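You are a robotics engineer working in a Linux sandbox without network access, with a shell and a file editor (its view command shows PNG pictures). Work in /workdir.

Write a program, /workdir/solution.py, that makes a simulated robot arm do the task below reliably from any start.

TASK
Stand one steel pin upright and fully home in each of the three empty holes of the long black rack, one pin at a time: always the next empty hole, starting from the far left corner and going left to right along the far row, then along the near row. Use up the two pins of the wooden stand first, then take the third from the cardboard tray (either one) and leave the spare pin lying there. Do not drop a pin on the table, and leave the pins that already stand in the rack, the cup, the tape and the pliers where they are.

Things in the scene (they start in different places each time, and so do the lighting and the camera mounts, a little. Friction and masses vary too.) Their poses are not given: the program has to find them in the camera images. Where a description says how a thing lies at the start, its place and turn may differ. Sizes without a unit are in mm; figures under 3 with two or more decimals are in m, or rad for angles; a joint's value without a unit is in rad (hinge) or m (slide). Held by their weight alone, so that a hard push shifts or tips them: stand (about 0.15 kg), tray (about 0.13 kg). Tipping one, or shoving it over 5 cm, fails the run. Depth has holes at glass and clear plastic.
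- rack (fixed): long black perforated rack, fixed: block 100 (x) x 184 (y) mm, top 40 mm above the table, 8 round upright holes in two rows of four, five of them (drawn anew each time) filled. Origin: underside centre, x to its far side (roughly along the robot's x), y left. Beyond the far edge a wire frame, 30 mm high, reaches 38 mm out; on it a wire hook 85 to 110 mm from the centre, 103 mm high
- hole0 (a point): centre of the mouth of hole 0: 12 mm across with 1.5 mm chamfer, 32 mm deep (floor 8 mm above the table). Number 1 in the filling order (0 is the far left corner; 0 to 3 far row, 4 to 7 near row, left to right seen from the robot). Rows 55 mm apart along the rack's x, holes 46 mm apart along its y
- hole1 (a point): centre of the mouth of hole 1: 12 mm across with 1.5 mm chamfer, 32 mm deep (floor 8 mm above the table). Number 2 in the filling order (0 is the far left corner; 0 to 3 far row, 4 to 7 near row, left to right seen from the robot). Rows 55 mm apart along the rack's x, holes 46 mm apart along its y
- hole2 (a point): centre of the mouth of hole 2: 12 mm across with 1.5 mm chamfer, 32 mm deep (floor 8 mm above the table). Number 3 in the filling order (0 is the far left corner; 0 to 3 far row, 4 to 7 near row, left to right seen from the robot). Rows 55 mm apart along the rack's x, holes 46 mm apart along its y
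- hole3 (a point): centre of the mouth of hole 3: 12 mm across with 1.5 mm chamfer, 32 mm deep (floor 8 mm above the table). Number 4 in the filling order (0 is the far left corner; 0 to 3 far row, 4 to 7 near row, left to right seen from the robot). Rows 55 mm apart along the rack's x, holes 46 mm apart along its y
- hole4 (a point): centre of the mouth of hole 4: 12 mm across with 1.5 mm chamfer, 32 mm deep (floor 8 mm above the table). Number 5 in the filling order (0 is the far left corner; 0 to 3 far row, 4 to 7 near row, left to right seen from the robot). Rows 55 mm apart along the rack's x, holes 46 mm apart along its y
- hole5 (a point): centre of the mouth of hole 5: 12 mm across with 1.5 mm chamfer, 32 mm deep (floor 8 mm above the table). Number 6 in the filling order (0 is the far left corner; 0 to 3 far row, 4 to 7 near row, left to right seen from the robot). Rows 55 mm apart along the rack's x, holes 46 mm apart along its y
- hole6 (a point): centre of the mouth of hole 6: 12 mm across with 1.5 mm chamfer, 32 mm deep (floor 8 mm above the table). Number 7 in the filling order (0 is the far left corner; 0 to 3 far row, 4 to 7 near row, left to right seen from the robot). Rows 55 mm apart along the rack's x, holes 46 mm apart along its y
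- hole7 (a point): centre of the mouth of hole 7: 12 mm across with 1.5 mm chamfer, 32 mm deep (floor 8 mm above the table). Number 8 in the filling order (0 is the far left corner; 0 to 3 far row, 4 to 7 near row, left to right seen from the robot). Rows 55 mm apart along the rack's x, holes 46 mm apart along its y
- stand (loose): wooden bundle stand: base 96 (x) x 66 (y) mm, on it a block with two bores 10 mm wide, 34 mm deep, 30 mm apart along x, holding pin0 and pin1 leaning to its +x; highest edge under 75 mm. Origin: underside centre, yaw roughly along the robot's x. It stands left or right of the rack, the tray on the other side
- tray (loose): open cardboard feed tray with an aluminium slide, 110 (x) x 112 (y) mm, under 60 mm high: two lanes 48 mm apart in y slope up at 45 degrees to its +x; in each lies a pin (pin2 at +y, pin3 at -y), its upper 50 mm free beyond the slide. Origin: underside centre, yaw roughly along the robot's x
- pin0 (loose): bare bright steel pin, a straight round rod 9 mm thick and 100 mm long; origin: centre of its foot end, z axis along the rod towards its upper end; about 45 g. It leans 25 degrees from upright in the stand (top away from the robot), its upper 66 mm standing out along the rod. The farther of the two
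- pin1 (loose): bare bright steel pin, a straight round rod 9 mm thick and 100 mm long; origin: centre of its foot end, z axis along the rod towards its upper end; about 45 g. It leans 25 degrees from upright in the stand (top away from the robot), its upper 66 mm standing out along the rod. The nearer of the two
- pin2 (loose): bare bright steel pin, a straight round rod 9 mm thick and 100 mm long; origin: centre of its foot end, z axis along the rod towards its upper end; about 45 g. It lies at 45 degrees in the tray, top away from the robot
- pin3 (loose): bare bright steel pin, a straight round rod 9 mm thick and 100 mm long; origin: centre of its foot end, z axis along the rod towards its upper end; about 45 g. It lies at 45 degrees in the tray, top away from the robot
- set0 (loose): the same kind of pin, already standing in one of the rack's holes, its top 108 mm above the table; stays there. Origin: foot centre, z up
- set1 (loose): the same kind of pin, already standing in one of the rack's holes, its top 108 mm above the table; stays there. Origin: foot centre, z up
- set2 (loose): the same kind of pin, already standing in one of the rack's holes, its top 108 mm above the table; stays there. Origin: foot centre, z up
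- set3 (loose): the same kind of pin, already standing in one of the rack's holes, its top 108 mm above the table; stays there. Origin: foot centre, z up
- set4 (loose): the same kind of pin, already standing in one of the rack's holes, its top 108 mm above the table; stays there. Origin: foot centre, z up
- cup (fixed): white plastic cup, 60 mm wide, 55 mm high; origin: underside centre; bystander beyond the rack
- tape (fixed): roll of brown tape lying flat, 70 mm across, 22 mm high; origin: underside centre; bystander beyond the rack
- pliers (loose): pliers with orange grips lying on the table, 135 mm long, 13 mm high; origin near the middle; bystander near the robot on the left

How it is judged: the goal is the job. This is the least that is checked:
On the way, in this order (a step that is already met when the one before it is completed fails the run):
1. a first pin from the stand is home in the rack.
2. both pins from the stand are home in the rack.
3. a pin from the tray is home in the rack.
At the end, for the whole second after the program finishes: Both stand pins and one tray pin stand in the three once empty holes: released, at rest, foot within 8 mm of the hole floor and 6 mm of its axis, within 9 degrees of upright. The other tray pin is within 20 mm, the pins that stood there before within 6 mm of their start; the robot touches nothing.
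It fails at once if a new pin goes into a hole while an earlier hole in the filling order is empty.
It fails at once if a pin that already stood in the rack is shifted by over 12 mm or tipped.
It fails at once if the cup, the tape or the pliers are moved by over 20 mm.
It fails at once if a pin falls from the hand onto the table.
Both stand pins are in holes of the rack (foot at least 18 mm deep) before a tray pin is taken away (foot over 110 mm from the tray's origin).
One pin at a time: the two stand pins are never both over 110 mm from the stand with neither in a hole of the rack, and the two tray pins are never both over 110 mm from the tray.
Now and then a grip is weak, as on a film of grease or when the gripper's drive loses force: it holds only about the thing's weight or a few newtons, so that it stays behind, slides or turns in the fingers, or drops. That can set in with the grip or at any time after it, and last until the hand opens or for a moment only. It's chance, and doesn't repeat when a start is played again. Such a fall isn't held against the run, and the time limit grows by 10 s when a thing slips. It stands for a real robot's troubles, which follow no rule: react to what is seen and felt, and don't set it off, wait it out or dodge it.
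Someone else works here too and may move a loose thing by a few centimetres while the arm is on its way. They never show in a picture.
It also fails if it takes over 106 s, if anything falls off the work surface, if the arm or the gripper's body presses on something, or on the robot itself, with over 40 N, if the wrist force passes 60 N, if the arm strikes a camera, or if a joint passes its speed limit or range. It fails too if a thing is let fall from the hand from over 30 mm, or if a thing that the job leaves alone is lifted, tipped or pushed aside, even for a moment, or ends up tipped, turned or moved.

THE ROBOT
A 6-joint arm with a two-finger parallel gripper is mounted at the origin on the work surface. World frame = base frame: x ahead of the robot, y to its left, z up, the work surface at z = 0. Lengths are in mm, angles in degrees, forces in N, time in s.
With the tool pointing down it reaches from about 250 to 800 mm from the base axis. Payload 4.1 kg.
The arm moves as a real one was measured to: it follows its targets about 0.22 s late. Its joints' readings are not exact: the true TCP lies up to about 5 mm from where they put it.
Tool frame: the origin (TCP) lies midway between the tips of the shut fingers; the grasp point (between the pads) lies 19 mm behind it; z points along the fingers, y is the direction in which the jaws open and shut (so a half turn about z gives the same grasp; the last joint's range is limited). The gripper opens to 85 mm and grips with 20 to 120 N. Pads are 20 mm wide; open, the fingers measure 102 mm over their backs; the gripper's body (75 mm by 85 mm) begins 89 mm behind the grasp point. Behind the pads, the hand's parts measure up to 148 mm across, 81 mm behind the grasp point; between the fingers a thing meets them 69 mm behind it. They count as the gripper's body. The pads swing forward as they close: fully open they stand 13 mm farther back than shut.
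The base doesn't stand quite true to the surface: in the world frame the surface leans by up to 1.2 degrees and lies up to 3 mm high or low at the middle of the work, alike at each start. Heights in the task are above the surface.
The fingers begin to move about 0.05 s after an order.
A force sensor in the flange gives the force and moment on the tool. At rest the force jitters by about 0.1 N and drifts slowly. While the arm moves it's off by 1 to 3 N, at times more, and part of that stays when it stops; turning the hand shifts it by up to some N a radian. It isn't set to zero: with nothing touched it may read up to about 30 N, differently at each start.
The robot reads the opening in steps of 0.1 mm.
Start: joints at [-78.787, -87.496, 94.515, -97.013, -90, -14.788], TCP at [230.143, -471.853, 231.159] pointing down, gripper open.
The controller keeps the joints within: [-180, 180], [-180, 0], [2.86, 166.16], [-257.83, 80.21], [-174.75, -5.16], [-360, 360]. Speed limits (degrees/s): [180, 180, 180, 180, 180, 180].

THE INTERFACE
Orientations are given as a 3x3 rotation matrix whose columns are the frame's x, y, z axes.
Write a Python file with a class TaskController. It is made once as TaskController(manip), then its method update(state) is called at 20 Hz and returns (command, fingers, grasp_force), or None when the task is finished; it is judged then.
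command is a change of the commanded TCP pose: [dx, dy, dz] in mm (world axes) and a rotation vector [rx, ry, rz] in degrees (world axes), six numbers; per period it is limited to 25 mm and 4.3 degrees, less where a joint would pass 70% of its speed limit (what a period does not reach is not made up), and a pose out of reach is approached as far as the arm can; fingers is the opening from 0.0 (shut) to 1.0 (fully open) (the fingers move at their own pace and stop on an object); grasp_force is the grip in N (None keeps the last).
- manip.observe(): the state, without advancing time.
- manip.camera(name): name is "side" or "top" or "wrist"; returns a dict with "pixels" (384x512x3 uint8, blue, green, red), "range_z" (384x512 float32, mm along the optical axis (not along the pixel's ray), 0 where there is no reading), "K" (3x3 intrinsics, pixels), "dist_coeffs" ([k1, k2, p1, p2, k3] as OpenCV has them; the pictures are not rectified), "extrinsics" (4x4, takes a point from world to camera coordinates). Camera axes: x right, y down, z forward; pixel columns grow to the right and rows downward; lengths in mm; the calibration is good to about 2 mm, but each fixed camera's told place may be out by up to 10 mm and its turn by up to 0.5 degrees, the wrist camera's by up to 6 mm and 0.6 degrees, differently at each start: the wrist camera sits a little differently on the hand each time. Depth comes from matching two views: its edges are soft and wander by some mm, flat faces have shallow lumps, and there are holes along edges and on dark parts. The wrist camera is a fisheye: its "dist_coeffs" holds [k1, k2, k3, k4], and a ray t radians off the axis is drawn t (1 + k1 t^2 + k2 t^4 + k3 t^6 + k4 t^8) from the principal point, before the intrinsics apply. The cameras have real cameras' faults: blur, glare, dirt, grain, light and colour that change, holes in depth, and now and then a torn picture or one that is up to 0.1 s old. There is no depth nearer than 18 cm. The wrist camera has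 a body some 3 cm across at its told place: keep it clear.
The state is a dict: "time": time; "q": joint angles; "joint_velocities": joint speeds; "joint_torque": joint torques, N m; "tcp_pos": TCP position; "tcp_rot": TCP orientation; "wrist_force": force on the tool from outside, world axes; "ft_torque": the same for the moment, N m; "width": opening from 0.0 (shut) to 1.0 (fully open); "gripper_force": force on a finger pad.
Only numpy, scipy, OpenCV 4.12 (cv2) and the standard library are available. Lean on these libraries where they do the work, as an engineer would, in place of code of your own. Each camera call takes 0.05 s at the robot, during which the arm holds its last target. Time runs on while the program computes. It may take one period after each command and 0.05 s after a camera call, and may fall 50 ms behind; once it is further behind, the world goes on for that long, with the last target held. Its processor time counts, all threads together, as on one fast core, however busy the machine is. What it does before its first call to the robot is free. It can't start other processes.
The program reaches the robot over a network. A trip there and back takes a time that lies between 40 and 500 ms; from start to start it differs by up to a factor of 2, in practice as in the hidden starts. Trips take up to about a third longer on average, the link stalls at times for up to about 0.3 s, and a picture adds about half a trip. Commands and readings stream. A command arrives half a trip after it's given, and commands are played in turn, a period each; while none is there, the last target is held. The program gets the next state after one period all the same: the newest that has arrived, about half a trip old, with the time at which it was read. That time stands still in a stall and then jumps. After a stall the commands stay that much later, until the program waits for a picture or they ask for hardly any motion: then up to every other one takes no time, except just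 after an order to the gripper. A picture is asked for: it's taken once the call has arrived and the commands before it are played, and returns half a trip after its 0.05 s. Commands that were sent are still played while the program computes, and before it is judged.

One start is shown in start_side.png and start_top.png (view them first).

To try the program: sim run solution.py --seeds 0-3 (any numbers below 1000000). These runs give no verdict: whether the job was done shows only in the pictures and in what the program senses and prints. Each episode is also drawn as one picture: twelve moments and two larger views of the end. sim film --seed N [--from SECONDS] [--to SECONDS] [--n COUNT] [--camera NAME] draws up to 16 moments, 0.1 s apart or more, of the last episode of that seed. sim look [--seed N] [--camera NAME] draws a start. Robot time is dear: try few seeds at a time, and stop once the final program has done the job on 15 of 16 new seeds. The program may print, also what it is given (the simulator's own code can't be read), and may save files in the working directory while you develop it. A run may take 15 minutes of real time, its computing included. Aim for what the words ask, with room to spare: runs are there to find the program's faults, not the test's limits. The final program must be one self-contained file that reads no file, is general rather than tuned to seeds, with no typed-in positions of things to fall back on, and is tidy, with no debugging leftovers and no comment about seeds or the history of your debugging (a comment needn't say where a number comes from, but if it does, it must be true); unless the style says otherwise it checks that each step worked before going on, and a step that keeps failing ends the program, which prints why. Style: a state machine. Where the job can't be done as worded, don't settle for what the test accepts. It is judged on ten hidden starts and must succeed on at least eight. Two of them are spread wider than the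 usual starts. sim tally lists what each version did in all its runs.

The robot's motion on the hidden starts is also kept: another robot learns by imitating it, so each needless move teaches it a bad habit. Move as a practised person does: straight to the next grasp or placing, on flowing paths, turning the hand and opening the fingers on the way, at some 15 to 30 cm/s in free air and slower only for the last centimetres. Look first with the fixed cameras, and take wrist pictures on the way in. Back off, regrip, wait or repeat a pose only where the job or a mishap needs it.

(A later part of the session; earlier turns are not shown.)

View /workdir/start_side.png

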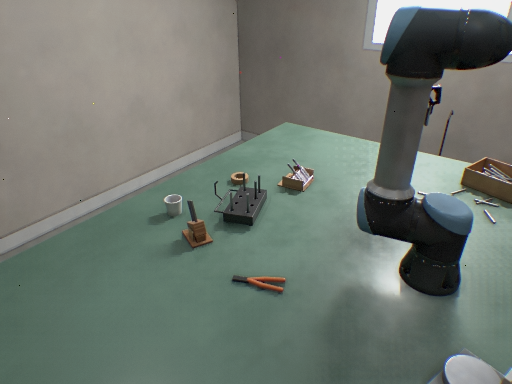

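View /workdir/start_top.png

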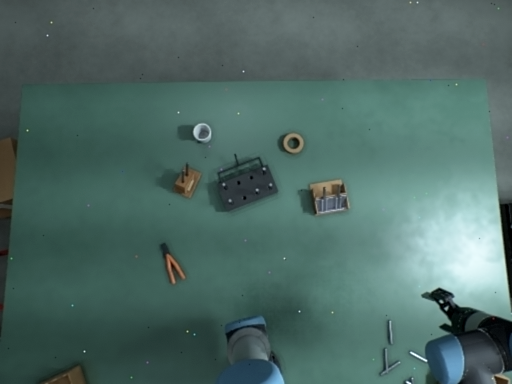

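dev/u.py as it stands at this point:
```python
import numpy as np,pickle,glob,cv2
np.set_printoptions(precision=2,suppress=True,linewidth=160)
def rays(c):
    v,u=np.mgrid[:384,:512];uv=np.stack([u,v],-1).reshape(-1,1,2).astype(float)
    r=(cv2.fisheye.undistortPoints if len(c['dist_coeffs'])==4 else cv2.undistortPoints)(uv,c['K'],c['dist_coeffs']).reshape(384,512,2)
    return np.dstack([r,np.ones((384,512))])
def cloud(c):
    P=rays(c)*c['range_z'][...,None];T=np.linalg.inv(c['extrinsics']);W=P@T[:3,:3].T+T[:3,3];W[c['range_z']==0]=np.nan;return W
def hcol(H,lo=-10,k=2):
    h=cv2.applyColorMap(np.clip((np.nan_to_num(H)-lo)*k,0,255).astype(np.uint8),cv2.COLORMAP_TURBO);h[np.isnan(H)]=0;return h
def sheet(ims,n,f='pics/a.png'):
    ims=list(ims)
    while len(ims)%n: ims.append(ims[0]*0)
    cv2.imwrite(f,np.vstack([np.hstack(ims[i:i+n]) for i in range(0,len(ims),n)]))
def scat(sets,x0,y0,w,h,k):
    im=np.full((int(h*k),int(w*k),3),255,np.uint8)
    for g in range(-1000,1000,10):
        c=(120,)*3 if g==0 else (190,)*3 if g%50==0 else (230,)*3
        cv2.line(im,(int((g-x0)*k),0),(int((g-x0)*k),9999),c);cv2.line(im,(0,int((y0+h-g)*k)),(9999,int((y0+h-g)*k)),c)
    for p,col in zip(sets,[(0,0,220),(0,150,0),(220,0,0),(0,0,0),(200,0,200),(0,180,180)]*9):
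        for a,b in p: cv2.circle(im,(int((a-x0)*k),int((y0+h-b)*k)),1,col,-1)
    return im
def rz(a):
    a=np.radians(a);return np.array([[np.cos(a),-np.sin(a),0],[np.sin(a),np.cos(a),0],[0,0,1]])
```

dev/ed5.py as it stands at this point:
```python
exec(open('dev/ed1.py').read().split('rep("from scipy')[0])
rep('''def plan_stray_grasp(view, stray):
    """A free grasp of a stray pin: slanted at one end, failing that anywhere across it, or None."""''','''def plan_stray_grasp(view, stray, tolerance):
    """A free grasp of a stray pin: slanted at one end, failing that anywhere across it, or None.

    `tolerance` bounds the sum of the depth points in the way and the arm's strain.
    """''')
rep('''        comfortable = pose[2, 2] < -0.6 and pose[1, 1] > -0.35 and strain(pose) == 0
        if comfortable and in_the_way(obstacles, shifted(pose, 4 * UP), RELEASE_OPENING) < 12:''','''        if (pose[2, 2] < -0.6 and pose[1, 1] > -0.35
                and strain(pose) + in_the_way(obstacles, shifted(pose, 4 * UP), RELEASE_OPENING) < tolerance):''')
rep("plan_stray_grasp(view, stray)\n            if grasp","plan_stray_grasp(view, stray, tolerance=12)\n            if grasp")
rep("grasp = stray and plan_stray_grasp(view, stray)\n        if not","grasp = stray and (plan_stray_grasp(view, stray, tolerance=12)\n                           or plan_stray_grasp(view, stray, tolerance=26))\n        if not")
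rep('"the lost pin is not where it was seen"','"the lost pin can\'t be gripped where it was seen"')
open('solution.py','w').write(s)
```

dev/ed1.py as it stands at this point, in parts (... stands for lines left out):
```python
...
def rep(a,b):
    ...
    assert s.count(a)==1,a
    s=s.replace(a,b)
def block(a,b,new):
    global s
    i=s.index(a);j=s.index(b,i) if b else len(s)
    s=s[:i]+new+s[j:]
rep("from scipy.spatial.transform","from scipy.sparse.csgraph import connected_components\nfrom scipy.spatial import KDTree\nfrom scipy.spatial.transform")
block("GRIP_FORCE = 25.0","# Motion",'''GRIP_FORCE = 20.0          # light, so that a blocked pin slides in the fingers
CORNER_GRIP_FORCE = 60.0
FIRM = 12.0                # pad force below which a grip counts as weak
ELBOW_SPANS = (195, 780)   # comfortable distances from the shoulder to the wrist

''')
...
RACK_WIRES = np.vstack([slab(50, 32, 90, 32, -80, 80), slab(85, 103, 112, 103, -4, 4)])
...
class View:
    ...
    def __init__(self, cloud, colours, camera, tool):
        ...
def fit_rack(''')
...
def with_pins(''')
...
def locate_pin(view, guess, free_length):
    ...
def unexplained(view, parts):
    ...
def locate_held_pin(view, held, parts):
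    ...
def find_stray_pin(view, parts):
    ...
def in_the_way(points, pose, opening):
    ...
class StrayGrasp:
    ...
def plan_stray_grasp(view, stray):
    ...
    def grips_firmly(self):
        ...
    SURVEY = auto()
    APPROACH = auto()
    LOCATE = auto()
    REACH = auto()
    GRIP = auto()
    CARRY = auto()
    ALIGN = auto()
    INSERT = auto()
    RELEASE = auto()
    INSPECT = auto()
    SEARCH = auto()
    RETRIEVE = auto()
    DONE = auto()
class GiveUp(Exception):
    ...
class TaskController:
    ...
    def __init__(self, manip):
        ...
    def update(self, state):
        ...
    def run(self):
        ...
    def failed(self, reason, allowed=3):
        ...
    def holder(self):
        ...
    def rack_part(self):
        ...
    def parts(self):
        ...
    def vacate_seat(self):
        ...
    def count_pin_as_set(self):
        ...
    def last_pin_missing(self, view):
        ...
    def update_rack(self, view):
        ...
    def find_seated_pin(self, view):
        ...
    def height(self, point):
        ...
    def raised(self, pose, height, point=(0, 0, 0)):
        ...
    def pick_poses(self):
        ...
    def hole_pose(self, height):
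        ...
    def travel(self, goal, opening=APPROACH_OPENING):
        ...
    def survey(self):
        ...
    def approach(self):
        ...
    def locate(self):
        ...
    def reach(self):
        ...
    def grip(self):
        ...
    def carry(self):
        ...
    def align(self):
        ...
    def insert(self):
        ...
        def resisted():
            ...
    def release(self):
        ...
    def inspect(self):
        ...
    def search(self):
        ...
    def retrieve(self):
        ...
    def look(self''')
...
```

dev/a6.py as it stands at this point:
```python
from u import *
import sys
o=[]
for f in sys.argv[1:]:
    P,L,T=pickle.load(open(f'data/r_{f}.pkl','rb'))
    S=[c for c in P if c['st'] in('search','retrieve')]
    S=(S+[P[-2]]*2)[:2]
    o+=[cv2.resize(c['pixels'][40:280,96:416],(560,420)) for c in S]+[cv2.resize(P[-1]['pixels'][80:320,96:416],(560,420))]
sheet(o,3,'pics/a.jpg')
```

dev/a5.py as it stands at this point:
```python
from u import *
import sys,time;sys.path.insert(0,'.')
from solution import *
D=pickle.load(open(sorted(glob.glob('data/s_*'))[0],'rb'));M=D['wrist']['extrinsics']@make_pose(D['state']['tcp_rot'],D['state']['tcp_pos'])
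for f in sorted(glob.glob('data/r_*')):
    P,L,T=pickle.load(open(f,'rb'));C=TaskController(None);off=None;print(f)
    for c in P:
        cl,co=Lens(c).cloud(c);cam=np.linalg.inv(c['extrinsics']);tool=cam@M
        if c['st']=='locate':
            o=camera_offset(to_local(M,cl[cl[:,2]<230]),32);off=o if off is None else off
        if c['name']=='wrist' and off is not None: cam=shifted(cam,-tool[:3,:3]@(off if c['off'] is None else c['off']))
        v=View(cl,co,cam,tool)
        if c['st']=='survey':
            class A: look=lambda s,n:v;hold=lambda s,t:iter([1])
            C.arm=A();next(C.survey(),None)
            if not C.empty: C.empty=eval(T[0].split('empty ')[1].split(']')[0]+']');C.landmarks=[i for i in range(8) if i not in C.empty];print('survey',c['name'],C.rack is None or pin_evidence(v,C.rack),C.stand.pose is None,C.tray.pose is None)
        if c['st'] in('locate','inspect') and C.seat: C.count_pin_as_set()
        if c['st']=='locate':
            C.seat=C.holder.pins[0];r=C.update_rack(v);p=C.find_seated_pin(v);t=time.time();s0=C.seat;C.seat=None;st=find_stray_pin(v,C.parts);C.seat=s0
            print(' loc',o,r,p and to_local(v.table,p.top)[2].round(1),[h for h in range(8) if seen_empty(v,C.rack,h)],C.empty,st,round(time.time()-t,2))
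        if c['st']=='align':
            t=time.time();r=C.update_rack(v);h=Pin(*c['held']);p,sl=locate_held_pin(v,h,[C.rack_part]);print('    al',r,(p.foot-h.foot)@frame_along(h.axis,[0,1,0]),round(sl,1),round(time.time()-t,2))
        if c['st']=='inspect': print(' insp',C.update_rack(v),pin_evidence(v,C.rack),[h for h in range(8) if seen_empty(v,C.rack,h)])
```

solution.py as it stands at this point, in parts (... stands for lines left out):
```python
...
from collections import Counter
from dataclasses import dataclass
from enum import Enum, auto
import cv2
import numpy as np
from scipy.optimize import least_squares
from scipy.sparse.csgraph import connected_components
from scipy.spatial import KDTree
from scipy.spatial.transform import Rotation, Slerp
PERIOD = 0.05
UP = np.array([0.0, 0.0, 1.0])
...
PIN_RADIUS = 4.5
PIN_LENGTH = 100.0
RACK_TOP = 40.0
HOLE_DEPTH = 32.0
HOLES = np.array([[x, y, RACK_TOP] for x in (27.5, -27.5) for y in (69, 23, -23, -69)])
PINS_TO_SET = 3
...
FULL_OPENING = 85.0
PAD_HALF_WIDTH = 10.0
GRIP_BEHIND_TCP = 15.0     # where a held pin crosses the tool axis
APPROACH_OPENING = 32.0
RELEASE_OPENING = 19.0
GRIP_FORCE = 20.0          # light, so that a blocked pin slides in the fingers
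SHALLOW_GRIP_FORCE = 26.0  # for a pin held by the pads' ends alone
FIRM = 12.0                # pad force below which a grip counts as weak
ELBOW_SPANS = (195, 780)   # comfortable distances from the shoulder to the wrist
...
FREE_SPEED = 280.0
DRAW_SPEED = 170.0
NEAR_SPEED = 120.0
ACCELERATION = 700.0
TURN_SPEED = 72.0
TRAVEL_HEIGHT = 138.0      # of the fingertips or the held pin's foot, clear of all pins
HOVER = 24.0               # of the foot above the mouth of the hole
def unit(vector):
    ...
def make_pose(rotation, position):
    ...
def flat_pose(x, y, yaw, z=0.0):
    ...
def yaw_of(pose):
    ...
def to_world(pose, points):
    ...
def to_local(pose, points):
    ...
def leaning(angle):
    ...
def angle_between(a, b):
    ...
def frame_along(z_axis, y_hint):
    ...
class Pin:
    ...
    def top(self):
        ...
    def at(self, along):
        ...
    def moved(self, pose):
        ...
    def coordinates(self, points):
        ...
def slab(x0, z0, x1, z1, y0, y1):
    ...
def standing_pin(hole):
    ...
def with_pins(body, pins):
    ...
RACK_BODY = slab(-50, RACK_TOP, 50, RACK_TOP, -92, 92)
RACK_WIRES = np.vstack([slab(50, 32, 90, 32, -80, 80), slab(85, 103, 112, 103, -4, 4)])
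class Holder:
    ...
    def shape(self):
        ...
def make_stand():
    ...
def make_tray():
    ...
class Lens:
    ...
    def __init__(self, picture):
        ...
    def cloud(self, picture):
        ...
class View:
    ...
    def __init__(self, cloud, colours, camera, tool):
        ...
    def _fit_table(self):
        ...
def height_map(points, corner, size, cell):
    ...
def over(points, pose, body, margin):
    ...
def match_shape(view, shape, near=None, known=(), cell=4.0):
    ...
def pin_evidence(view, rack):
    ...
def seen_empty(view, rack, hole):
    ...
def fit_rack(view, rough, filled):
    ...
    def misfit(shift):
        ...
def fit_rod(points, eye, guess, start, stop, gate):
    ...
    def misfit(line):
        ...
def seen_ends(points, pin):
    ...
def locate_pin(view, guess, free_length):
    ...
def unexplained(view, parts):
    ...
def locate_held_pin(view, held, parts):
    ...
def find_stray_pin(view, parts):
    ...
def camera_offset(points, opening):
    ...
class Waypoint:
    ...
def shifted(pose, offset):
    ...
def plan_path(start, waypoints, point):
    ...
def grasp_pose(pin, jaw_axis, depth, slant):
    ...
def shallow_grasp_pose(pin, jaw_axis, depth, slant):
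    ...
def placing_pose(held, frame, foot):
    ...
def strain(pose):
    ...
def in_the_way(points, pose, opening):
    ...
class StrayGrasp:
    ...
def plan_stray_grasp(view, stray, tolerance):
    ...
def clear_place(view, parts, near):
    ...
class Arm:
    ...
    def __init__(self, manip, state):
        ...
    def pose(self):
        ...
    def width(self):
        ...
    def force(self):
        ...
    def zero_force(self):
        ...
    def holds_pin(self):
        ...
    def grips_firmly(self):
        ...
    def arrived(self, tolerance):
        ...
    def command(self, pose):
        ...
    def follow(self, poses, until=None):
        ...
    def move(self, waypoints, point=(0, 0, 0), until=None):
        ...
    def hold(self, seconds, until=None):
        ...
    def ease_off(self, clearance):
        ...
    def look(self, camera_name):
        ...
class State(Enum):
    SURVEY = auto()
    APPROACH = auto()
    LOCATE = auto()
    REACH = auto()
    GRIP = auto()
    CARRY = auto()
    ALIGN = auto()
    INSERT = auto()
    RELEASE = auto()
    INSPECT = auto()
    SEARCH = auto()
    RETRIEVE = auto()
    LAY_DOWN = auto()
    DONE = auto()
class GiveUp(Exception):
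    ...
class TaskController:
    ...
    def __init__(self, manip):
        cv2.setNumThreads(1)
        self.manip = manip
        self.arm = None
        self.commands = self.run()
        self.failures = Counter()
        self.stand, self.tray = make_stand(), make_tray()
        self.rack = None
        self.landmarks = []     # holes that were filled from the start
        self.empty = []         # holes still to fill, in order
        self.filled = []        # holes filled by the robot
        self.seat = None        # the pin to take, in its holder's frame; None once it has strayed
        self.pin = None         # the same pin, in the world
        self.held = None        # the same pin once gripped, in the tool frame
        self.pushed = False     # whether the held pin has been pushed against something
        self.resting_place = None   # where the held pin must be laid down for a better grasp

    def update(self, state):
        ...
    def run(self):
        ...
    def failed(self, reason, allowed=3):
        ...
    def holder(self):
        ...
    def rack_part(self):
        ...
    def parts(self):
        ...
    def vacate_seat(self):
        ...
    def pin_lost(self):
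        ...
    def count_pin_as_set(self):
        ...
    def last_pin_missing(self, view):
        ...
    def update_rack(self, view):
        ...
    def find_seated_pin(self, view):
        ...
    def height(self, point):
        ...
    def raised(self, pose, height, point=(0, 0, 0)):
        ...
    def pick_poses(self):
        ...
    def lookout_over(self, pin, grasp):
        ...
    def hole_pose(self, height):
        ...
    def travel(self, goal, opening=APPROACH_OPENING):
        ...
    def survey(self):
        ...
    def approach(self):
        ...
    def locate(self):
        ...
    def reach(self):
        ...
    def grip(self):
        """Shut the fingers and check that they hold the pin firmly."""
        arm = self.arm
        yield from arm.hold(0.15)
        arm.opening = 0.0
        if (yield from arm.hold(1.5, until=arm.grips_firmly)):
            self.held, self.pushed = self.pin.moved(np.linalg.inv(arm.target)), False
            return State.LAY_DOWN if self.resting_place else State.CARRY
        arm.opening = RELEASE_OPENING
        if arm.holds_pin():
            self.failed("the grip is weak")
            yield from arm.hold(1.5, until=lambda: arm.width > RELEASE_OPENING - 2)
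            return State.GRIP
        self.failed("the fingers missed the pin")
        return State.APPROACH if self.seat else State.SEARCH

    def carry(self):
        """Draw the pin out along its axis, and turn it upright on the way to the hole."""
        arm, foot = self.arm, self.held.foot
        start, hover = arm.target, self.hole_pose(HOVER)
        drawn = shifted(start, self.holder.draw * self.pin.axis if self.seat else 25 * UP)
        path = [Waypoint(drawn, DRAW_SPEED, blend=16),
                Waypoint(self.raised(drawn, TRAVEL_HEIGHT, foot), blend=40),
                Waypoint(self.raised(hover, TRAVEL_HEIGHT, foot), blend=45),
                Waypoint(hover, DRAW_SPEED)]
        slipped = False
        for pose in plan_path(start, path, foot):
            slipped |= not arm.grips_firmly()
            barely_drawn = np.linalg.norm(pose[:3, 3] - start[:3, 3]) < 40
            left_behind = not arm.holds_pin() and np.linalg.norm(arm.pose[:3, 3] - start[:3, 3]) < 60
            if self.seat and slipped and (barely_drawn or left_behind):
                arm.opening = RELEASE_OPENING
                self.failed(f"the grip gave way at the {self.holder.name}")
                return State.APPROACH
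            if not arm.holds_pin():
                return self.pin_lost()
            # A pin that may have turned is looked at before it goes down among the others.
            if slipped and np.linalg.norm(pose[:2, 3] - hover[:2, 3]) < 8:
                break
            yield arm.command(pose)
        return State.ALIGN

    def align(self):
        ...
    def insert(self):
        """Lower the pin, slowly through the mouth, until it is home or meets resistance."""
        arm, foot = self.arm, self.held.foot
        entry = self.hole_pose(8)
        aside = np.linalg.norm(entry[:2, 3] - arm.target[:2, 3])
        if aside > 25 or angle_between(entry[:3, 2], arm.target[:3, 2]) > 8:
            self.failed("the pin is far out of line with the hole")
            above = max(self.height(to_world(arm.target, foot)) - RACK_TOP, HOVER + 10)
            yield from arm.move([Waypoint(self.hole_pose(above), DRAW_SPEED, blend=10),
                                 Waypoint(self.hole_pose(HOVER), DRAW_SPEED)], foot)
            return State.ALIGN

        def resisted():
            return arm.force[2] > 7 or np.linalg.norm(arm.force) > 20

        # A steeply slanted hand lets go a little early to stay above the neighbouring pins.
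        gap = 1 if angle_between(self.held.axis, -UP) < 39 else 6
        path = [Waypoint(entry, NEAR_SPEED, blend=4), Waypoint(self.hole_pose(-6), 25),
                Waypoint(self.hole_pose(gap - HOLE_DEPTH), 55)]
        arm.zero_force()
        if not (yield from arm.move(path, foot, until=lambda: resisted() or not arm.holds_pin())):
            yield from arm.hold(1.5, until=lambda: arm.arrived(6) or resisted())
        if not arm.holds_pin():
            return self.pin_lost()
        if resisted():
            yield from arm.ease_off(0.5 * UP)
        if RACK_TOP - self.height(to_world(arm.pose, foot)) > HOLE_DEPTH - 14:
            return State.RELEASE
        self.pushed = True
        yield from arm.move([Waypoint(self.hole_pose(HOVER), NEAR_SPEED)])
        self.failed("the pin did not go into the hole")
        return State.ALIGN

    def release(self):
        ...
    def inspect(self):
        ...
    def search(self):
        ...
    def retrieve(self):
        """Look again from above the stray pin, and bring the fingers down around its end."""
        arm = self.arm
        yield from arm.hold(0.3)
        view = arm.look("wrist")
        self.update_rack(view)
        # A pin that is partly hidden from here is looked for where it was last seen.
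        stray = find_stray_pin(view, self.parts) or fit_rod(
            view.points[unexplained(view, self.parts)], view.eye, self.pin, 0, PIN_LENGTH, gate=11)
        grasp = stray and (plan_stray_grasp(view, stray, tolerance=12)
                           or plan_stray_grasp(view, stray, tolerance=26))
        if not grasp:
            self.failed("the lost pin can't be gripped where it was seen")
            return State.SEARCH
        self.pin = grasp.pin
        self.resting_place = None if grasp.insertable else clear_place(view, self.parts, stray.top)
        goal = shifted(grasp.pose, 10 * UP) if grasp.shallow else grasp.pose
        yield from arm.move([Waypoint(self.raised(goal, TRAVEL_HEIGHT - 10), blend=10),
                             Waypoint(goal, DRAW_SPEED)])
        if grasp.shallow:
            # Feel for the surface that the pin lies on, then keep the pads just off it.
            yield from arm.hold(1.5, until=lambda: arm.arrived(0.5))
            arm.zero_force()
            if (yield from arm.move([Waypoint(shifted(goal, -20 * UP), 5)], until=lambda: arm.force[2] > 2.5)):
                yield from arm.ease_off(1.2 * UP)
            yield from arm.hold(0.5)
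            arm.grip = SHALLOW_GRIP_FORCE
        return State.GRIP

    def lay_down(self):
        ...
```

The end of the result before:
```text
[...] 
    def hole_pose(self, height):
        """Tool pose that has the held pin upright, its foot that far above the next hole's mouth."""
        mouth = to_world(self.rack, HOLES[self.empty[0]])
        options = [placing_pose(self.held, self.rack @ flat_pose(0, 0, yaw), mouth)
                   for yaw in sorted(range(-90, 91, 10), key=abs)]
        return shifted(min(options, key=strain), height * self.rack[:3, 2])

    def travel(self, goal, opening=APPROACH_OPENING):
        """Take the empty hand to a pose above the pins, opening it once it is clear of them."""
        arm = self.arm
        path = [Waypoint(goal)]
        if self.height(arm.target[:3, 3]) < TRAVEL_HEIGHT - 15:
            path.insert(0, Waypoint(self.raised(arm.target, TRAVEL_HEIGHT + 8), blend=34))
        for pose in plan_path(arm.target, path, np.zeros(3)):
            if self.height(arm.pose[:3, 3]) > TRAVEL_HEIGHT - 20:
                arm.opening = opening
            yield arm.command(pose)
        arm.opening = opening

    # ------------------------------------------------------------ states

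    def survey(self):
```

```bash
cd /workdir; cat > dev/ed6.py <<'E'
exec(open('dev/ed1.py').read().split('rep("from scipy')[0])
rep("self.pushed = False     # whether the held pin has been pushed against something","self.disturbed = False  # whether the held pin has slipped or been pushed against something")
s=s.replace("self.pushed","self.disturbed")
rep("        slipped = False\n","")
rep("slipped |= not","self.disturbed |= not")
rep("self.seat and slipped and","self.seat and self.disturbed and")
rep("if slipped and np","if self.disturbed and np")
rep('''        self.held = Pin(pin.at(slid_in), pin.axis) if slid_in < -4 or (self.disturbed and slid_in > 4) else pin
''','''        self.disturbed |= slid_in < -4 or angle_between(pin.axis, self.held.axis) > 4
        self.held = Pin(pin.at(slid_in), pin.axis) if slid_in < -4 or (self.blocked and slid_in > 4) else pin
''')
rep("self.disturbed = False  # whether the held pin has slipped or been pushed against something\n","self.disturbed = False  # whether the held pin may have moved in the fingers\n        self.blocked = False    # whether it has been pushed against the rack\n")
rep("self.held, self.disturbed = self.pin.moved(np.linalg.inv(arm.target)), False","self.held = self.pin.moved(np.linalg.inv(arm.target))\n            self.disturbed = self.blocked = False")
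rep("        self.disturbed = True\n","        self.disturbed = self.blocked = True\n")
rep('''        # A steeply slanted hand lets go a little early to stay above the neighbouring pins.
        gap = 1 if angle_between(self.held.axis, -UP) < 39 else 6''','''        # The pin settles the last bit by its weight. That bit is longer if the pin may have slid,
        # or if the hand is so slanted that it must stay above the neighbouring pins.
        gap = 6 if self.disturbed or angle_between(self.held.axis, -UP) > 39 else 1.5''')
rep('''            if (yield from arm.move([Waypoint(shifted(goal, -20 * UP), 5)], until=lambda: arm.force[2] > 2.5)):''','''            probe = [Waypoint(shifted(goal, -20 * UP), 5)]
            if (yield from arm.move(probe, until=lambda: arm.force[2] > 2.5)):''')
open('solution.py','w').write(s)
E
python3 dev/ed6.py; sim run solution.py --seeds 100-107
```

```text
seed 100: ran (34.95 s, 0.45 s of it while the program computed)
  peaks (forces smoothed over 0.04 s; joint_speed as a share of its limit): {'wrist_N': 2.6, 'joint_speed': 0.4}
  printed:
    Done: three pins set.
seed 101: ran (35.0 s, 0.51 s of it while the program computed)
  peaks (forces smoothed over 0.04 s; joint_speed as a share of its limit): {'wrist_N': 4.22, 'joint_speed': 0.49}
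  printed:
    Done: three pins set.
seed 102: ran (33.66 s, 0.52 s of it while the program computed)
  peaks (forces smoothed over 0.04 s; joint_speed as a share of its limit): {'wrist_N': 4.28, 'joint_speed': 0.53}
  printed:
    Done: three pins set.
seed 103: ran (33.02 s, 0.5 s of it while the program computed)
  peaks (forces smoothed over 0.04 s; joint_speed as a share of its limit): {'wrist_N': 4.26, 'joint_speed': 0.5}
  printed:
    Done: three pins set.
seed 104: ran (34.75 s, 0.38 s of it while the program computed)
  peaks (forces smoothed over 0.04 s; joint_speed as a share of its limit): {'wrist_N': 3.8, 'joint_speed': 0.49}
  printed:
    Done: three pins set.
seed 105: ran (33.85 s, 0.37 s of it while the program computed)
  peaks (forces smoothed over 0.04 s; joint_speed as a share of its limit): {'wrist_N': 2.62, 'joint_speed': 0.48}
  printed:
    Done: three pins set.
seed 106: ran (31.66 s, 0.44 s of it while the program computed)
  peaks (forces smoothed over 0.04 s; joint_speed as a share of its limit): {'wrist_N': 3.21, 'joint_speed': 0.46}
  printed:
    Done: three pins set.
seed 107: ran (32.62 s, 0.38 s of it while the program computed)
  peaks (forces smoothed over 0.04 s; joint_speed as a share of its limit): {'wrist_N': 3.28, 'joint_speed': 0.53}
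  printed:
    Done: three pins set.
seed 100 drawn, picture: /workdir/pics/film_39_100.png
seed 101 drawn, picture: /workdir/pics/film_39_101.png
seed 102 drawn, picture: /workdir/pics/film_39_102.png
seed 103 drawn, picture: /workdir/pics/film_39_103.png
seed 104 drawn, picture: /workdir/pics/film_39_104.png
seed 105 drawn, picture: /workdir/pics/film_39_105.png
seed 106 drawn, picture: /workdir/pics/film_39_106.png
seed 107 drawn, picture: /workdir/pics/film_39_107.png
8 run
```

```bash
cd /workdir; sim run solution.py --seeds 108-115 | grep -v drawn; cat > dev/ends.py <<'E'
from u import *
import sys
o=[]
for s in range(int(sys.argv[1]),int(sys.argv[2])+1):
    im=cv2.imread(sorted(glob.glob(f'pics/film_*_{s}.png'))[-1])
    t=np.hstack([cv2.resize(im[810:960,190:410],(440,300),interpolation=cv2.INTER_CUBIC),cv2.resize(im[780:1020,710:1090],(475,300))])
    cv2.putText(t,str(s),(5,20),0,.7,(0,255,255),2);o.append(t)
sheet(o,2,sys.argv[3])
E
python3 dev/ends.py 100 107 pics/a.jpg; python3 dev/ends.py 108 115 pics/b.jpg
```

View /workdir/pics/a.jpg

View /workdir/pics/b.jpg

```text
seed 108: ran (35.48 s, 0.38 s of it while the program computed)
  peaks (forces smoothed over 0.04 s; joint_speed as a share of its limit): {'wrist_N': 3.83, 'joint_speed': 0.51}
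  printed:
    5.3 s: the grip gave way at the stand; trying again.
    Done: three pins set.
seed 109: ran (32.47 s, 0.38 s of it while the program computed)
  peaks (forces smoothed over 0.04 s; joint_speed as a share of its limit): {'wrist_N': 4.1, 'joint_speed': 0.44}
  printed:
    Done: three pins set.
seed 110: ran (34.2 s, 0.39 s of it while the program computed)
  peaks (forces smoothed over 0.04 s; joint_speed as a share of its limit): {'wrist_N': 3.48, 'joint_speed': 0.44}
  printed:
    Done: three pins set.
seed 111: ran (34.92 s, 0.38 s of it while the program computed)
  peaks (forces smoothed over 0.04 s; joint_speed as a share of its limit): {'wrist_N': 3.93, 'joint_speed': 0.43}
  printed:
    Done: three pins set.
seed 112: ran (33.74 s, 0.47 s of it while the program computed)
  peaks (forces smoothed over 0.04 s; joint_speed as a share of its limit): {'wrist_N': 2.64, 'joint_speed': 0.45}
  printed:
    Done: three pins set.
seed 113: ran (33.76 s, 0.48 s of it while the program computed)
  peaks (forces smoothed over 0.04 s; joint_speed as a share of its limit): {'wrist_N': 4.91, 'joint_speed': 0.51}
  printed:
    Done: three pins set.
seed 114: ran (32.95 s, 0.43 s of it while the program computed)
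  peaks (forces smoothed over 0.04 s; joint_speed as a share of its limit): {'wrist_N': 3.63, 'joint_speed': 0.48}
  printed:
    Done: three pins set.
seed 115: ran (34.48 s, 0.44 s of it while the program computed)
  peaks (forces smoothed over 0.04 s; joint_speed as a share of its limit): {'wrist_N': 5.65, 'joint_speed': 0.47}
  printed:
    Done: three pins set.
8 run
```

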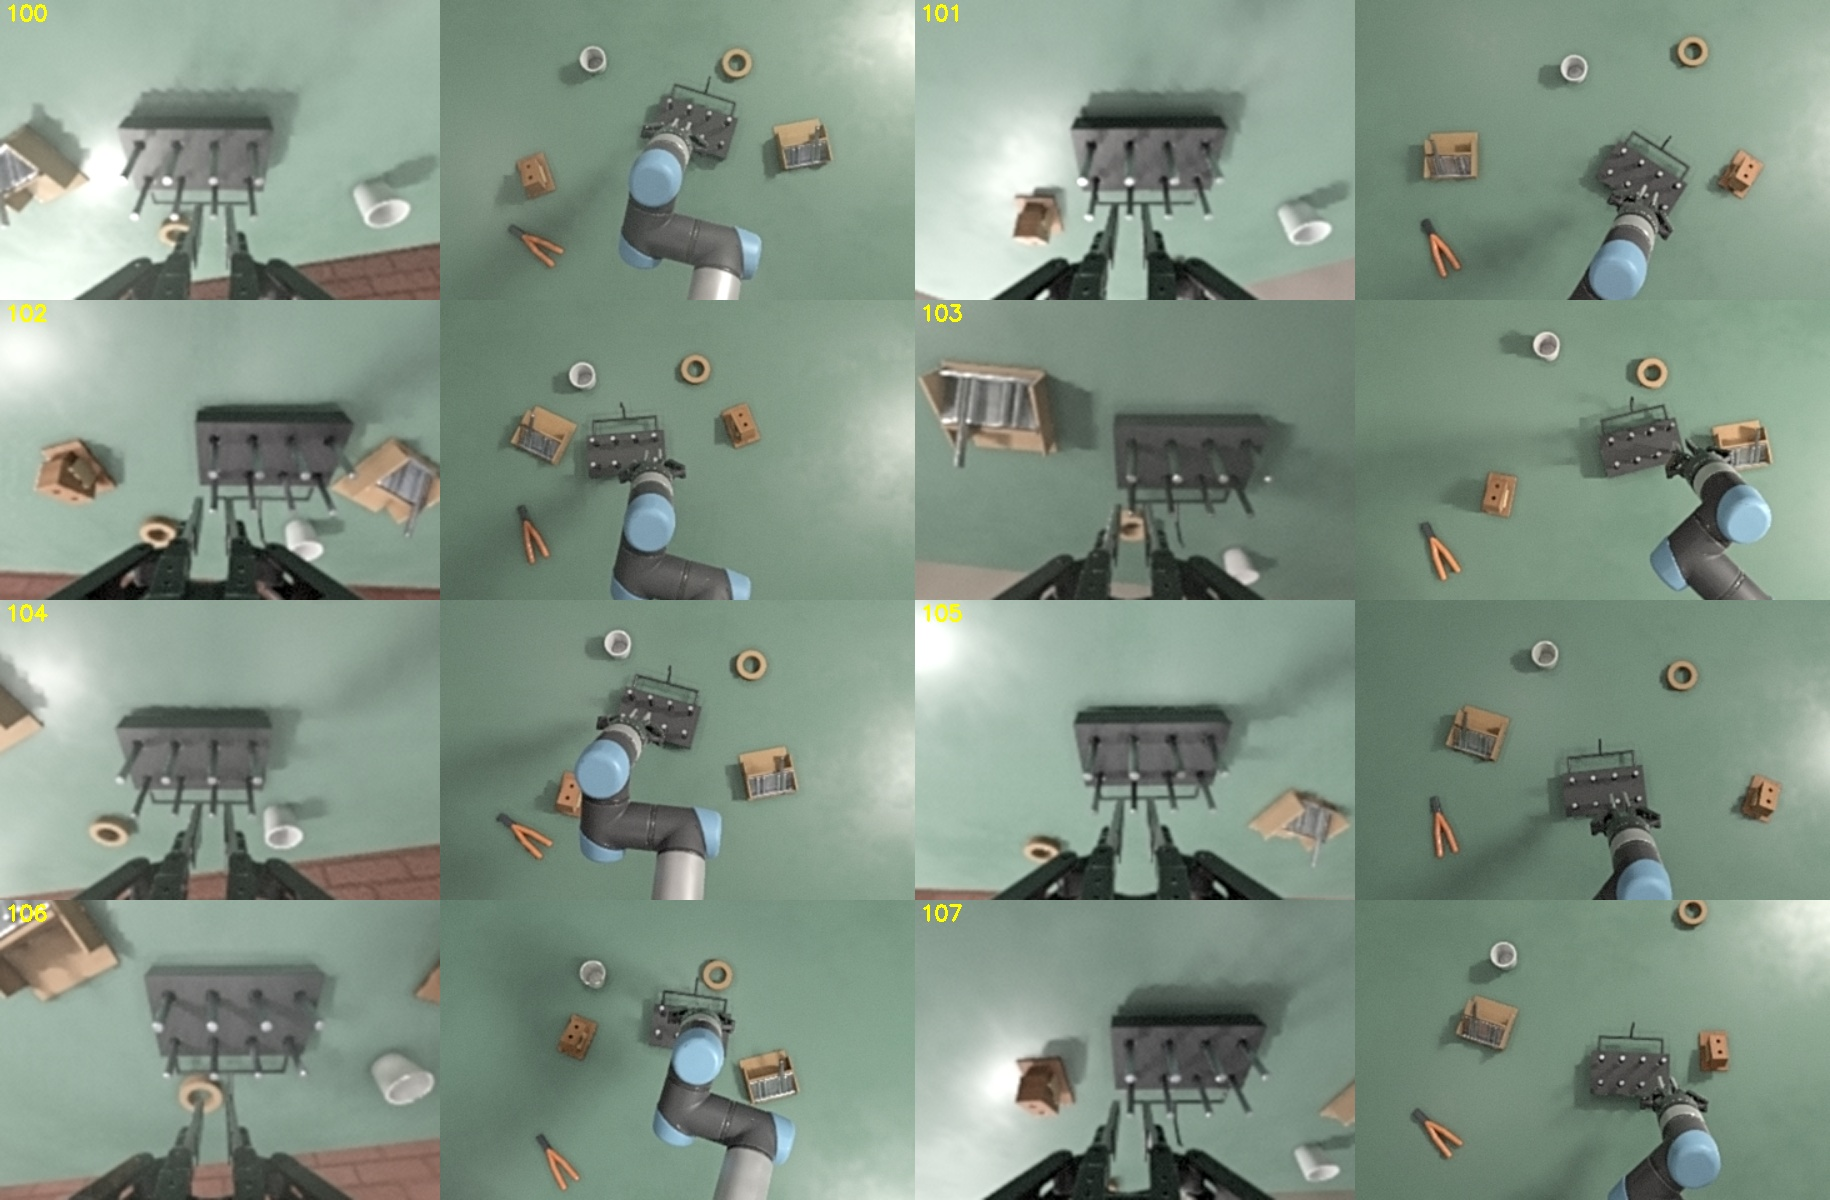

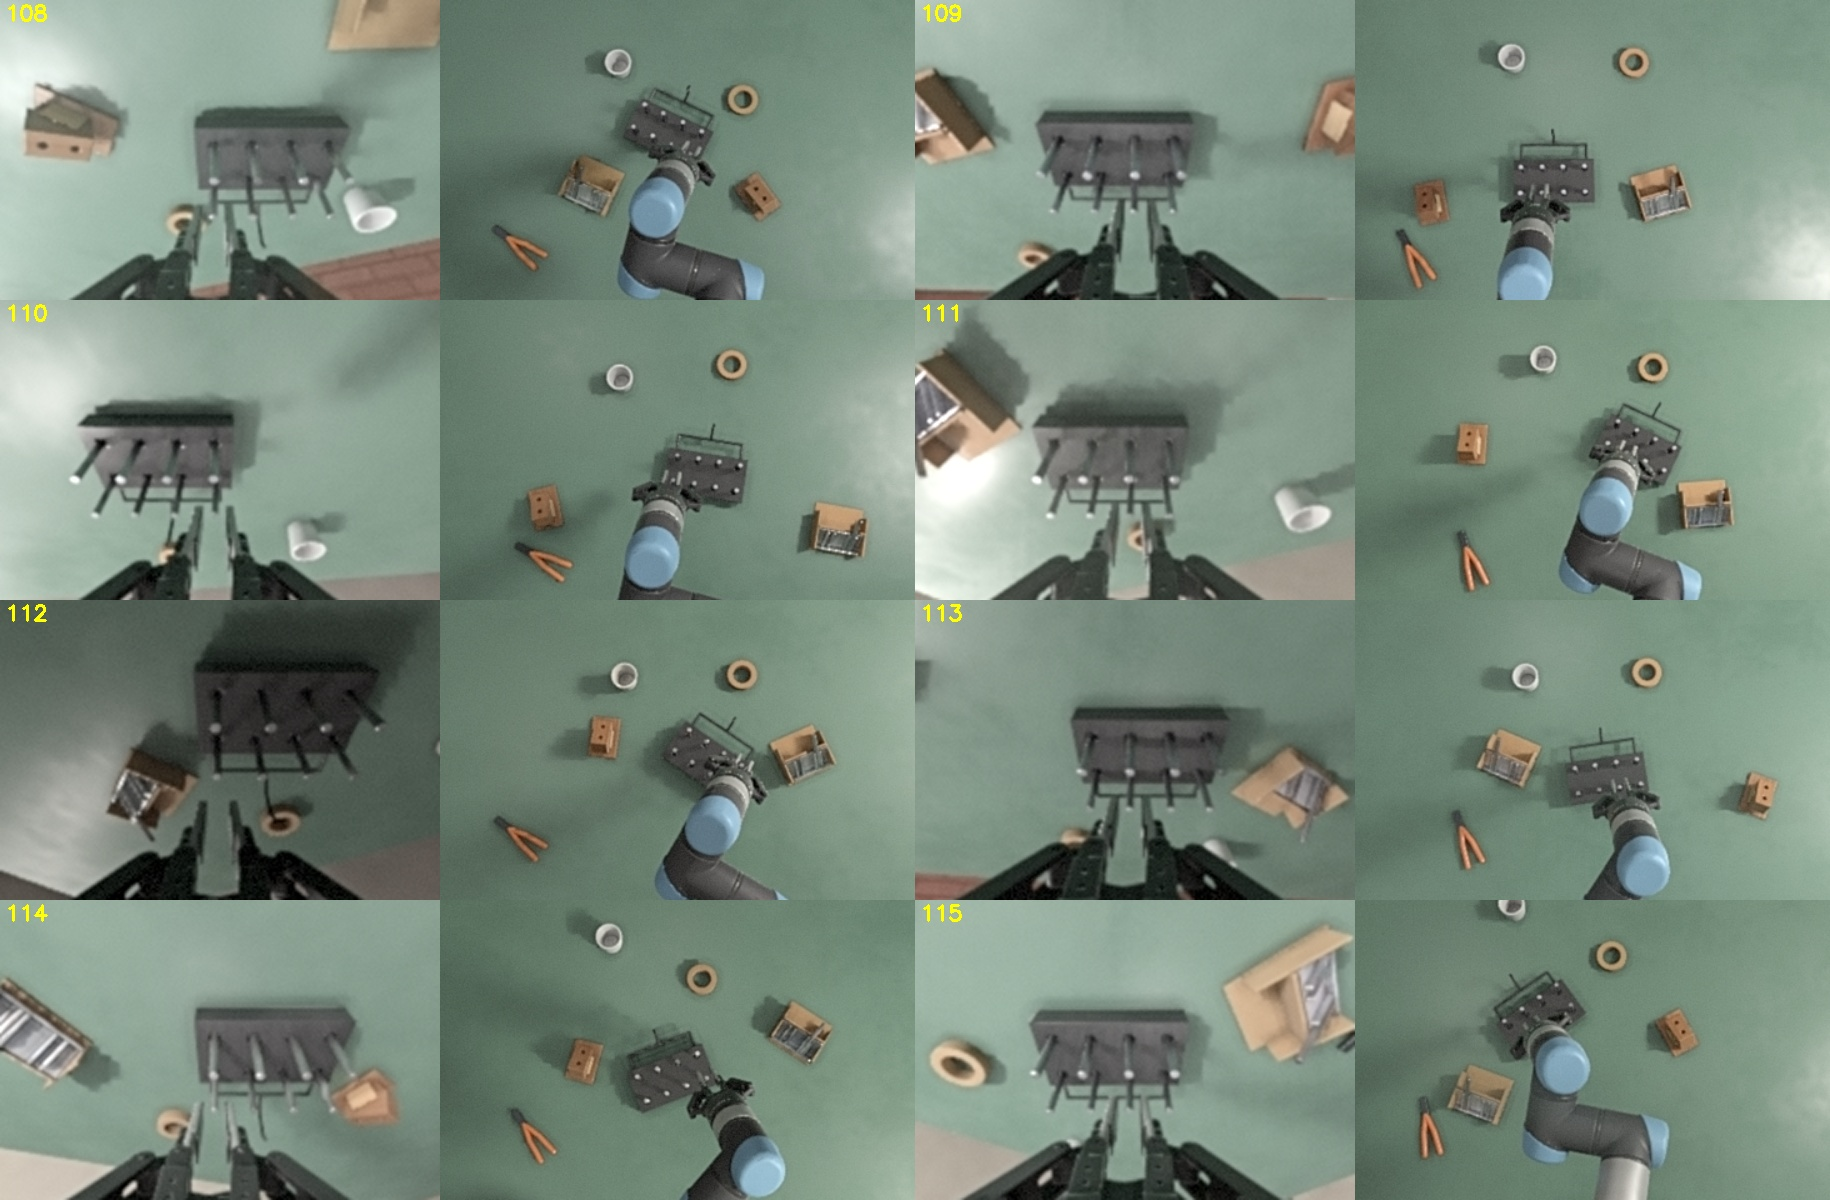

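```bash
cd /workdir; cat > dev/a8.py <<'E'
from u import *
import sys;sys.path.insert(0,'.')
from solution import *
for f in ('16394791','16401113','16345190','15987367','15995001'):
    P,L,T=pickle.load(open(f'data/r_{f}.pkl','rb'));c=P[-2];v=View(*Lens(c).cloud(c),np.linalg.inv(c['extrinsics']),None)
    e=eval(T[0].split('empty ')[1].split(']')[0]+']');ps=[locate_pin(v,standing_pin(h).moved(c['rack']),68) for h in e]
    print([p and (round(float(to_local(v.table,p.top)[2]),1),round(float(angle_between(p.axis,v.table[:3,2])),1)) for p in ps])
E
python3 dev/a8.py; grep -n -i "seed\|debug\|pickle\|open(\|DEV" solution.py; python3 - <<'E'
import re
s=open('solution.py').read()
print('used once:',[n for n in re.findall(r'^\s*(?:def|class) (\w+)',s,re.M)+re.findall(r'^([A-Z_]+) =',s,re.M) if len(re.findall(r'\b'+n+r'\b',s,re.I))<2])
E
sim tally | tail -15
```

```text
[(108.2, 0.8), (107.4, 0.4), (108.0, 0.3)]
[(108.0, 0.8), (108.9, 0.0), (108.4, 0.7)]
[None, (107.7, 0.7), (108.3, 0.7)]
[(107.8, 1.1), None, (108.5, 0.6)]
[(107.9, 2.1), (108.2, 0.6), (108.0, 0.9)]
used once: ['TaskController', 'update']
version 1, dev/p0.py: 1 runs, on seeds 0; peak wrist force 0 N, highest fall 0 mm, largest shift of a thing to be left alone 0 mm
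version 2, dev/p0.py: 9 runs, on seeds 5-13; peak wrist force 0 N, highest fall 0 mm, largest shift of a thing to be left alone 0 mm
version 3, dev/p1.py: 1 runs, on seeds 0; peak wrist force 1 N, highest fall 0 mm, largest shift of a thing to be left alone 0 mm
version 4, dev/t.py: 8 runs, on seeds 0-7; peak wrist force 26 N, highest fall 4 mm, largest shift of a thing to be left alone 4 mm
version 5, dev/t.py: 3 runs, on seeds 8-10; peak wrist force 44 N, highest fall 116 mm, largest shift of a thing to be left alone 8 mm
version 6, dev/t.py: 3 runs, on seeds 8-10; peak wrist force 26 N, highest fall 116 mm, largest shift of a thing to be left alone 2 mm
version 7, dev/t.py: 3 runs, on seeds 8-10; peak wrist force 46 N, highest fall 117 mm, largest shift of a thing to be left alone 2 mm
version 8, dev/t.py: 1 runs, on seeds 11; peak wrist force 24 N, highest fall 92 mm, largest shift of a thing to be left alone 4 mm
version 9, dev/t.py: 2 runs, on seeds 12-13; peak wrist force 21 N, highest fall 0 mm, largest shift of a thing to be left alone 2 mm
version 10, solution.py as it stands: 16 runs, on seeds 100-115; peak wrist force 6 N, highest fall 1 mm, largest shift of a thing to be left alone 4 mm
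```

```bash
cd /workdir; cat > dev/a9.py <<'E'
src=open('dev/a5.py').read().split("        if c['st'] in('locate','inspect')")[0].replace("sorted(glob.glob('data/r_*'))","sorted(glob.glob('data/r_88*'))+['data/r_16345190.pkl']").replace("off=None;print(f)","off=None;print(f);n=0;A=None").replace("(off if c['off'] is None else c['off'])","off")
exec(src+'''
        if c['st']=='locate':
            n+=1;C.update_rack(v)
            if n<3:
                S=C.stand;S.pose=match_shape(v,S.shape,near=S.pose,cell=3.)
                m=over(v.points,S.pose,S.body,0)&(v.levelled[:,2]>30)&(v.levelled[:,2]<70);q=v.points[m]
                if n==1: F=S.pose;S.pins.pop(0)
                q=to_local(F,q);b=q[(q[:,2]<60)&(q[:,2]>42)&(q[:,0]<-22)&(abs(q[:,1])<12)]
                r=np.array([np.median(b[:,0]-.466*b[:,2]),np.percentile(q[q[:,0]<-10,1],[6,94]).mean()])
                if n==1:A=r
                else: print('  stand shift',r-A)
        if c['st']=='inspect':
            C.update_rack(v);ps=[locate_pin(v,standing_pin(h).moved(C.rack),68) for h in C.landmarks]
            print('  set pin top offsets',[p and round(float(np.linalg.norm(to_local(C.rack,p.top)[:2]-HOLES[h,:2])),1) for p,h in zip(ps,C.landmarks)])
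''')
E
OPENBLAS_NUM_THREADS=1 python3 dev/a9.py; sim film --seed 115 --from 4.6 --to 7 --n 12 --camera wrist
```

```text
data/r_88704210.pkl
  stand shift [0.5  1.15]
  set pin top offsets [0.5, 0.5, None, 0.4, 0.2]
data/r_88705323.pkl
  stand shift [0.03 0.68]
  set pin top offsets [None, 0.9, 0.4, 1.0, 0.8]
data/r_88811839.pkl
  stand shift [-0.29  2.69]
  set pin top offsets [0.9, None, 0.9, 0.3, 0.1]
data/r_88812414.pkl
survey top [0.   0.89 0.   1.   1.   0.22 0.   1.  ] False False
  stand shift [-0.06 -0.25]
  set pin top offsets [0.3, 0.3, 0.2, 0.3, 0.6]
data/r_88816392.pkl
  stand shift [0.19 1.5 ]
  set pin top offsets [0.4, None, 0.3, 0.7, 0.3]
data/r_88818055.pkl
  stand shift [0.15 0.33]
  set pin top offsets [0.9, None, 0.7, 0.6, 0.7]
data/r_88840107.pkl
data/r_88856437.pkl
  stand shift [-0.08  2.74]
  set pin top offsets [1.0, 0.3, None, 1.1, 0.5]
data/r_16345190.pkl
  stand shift [0.33 2.03]
  set pin top offsets [0.4, 0.3, 0.1, 0.5, 0.4]
picture: /workdir/pics/part_1_115.png
```

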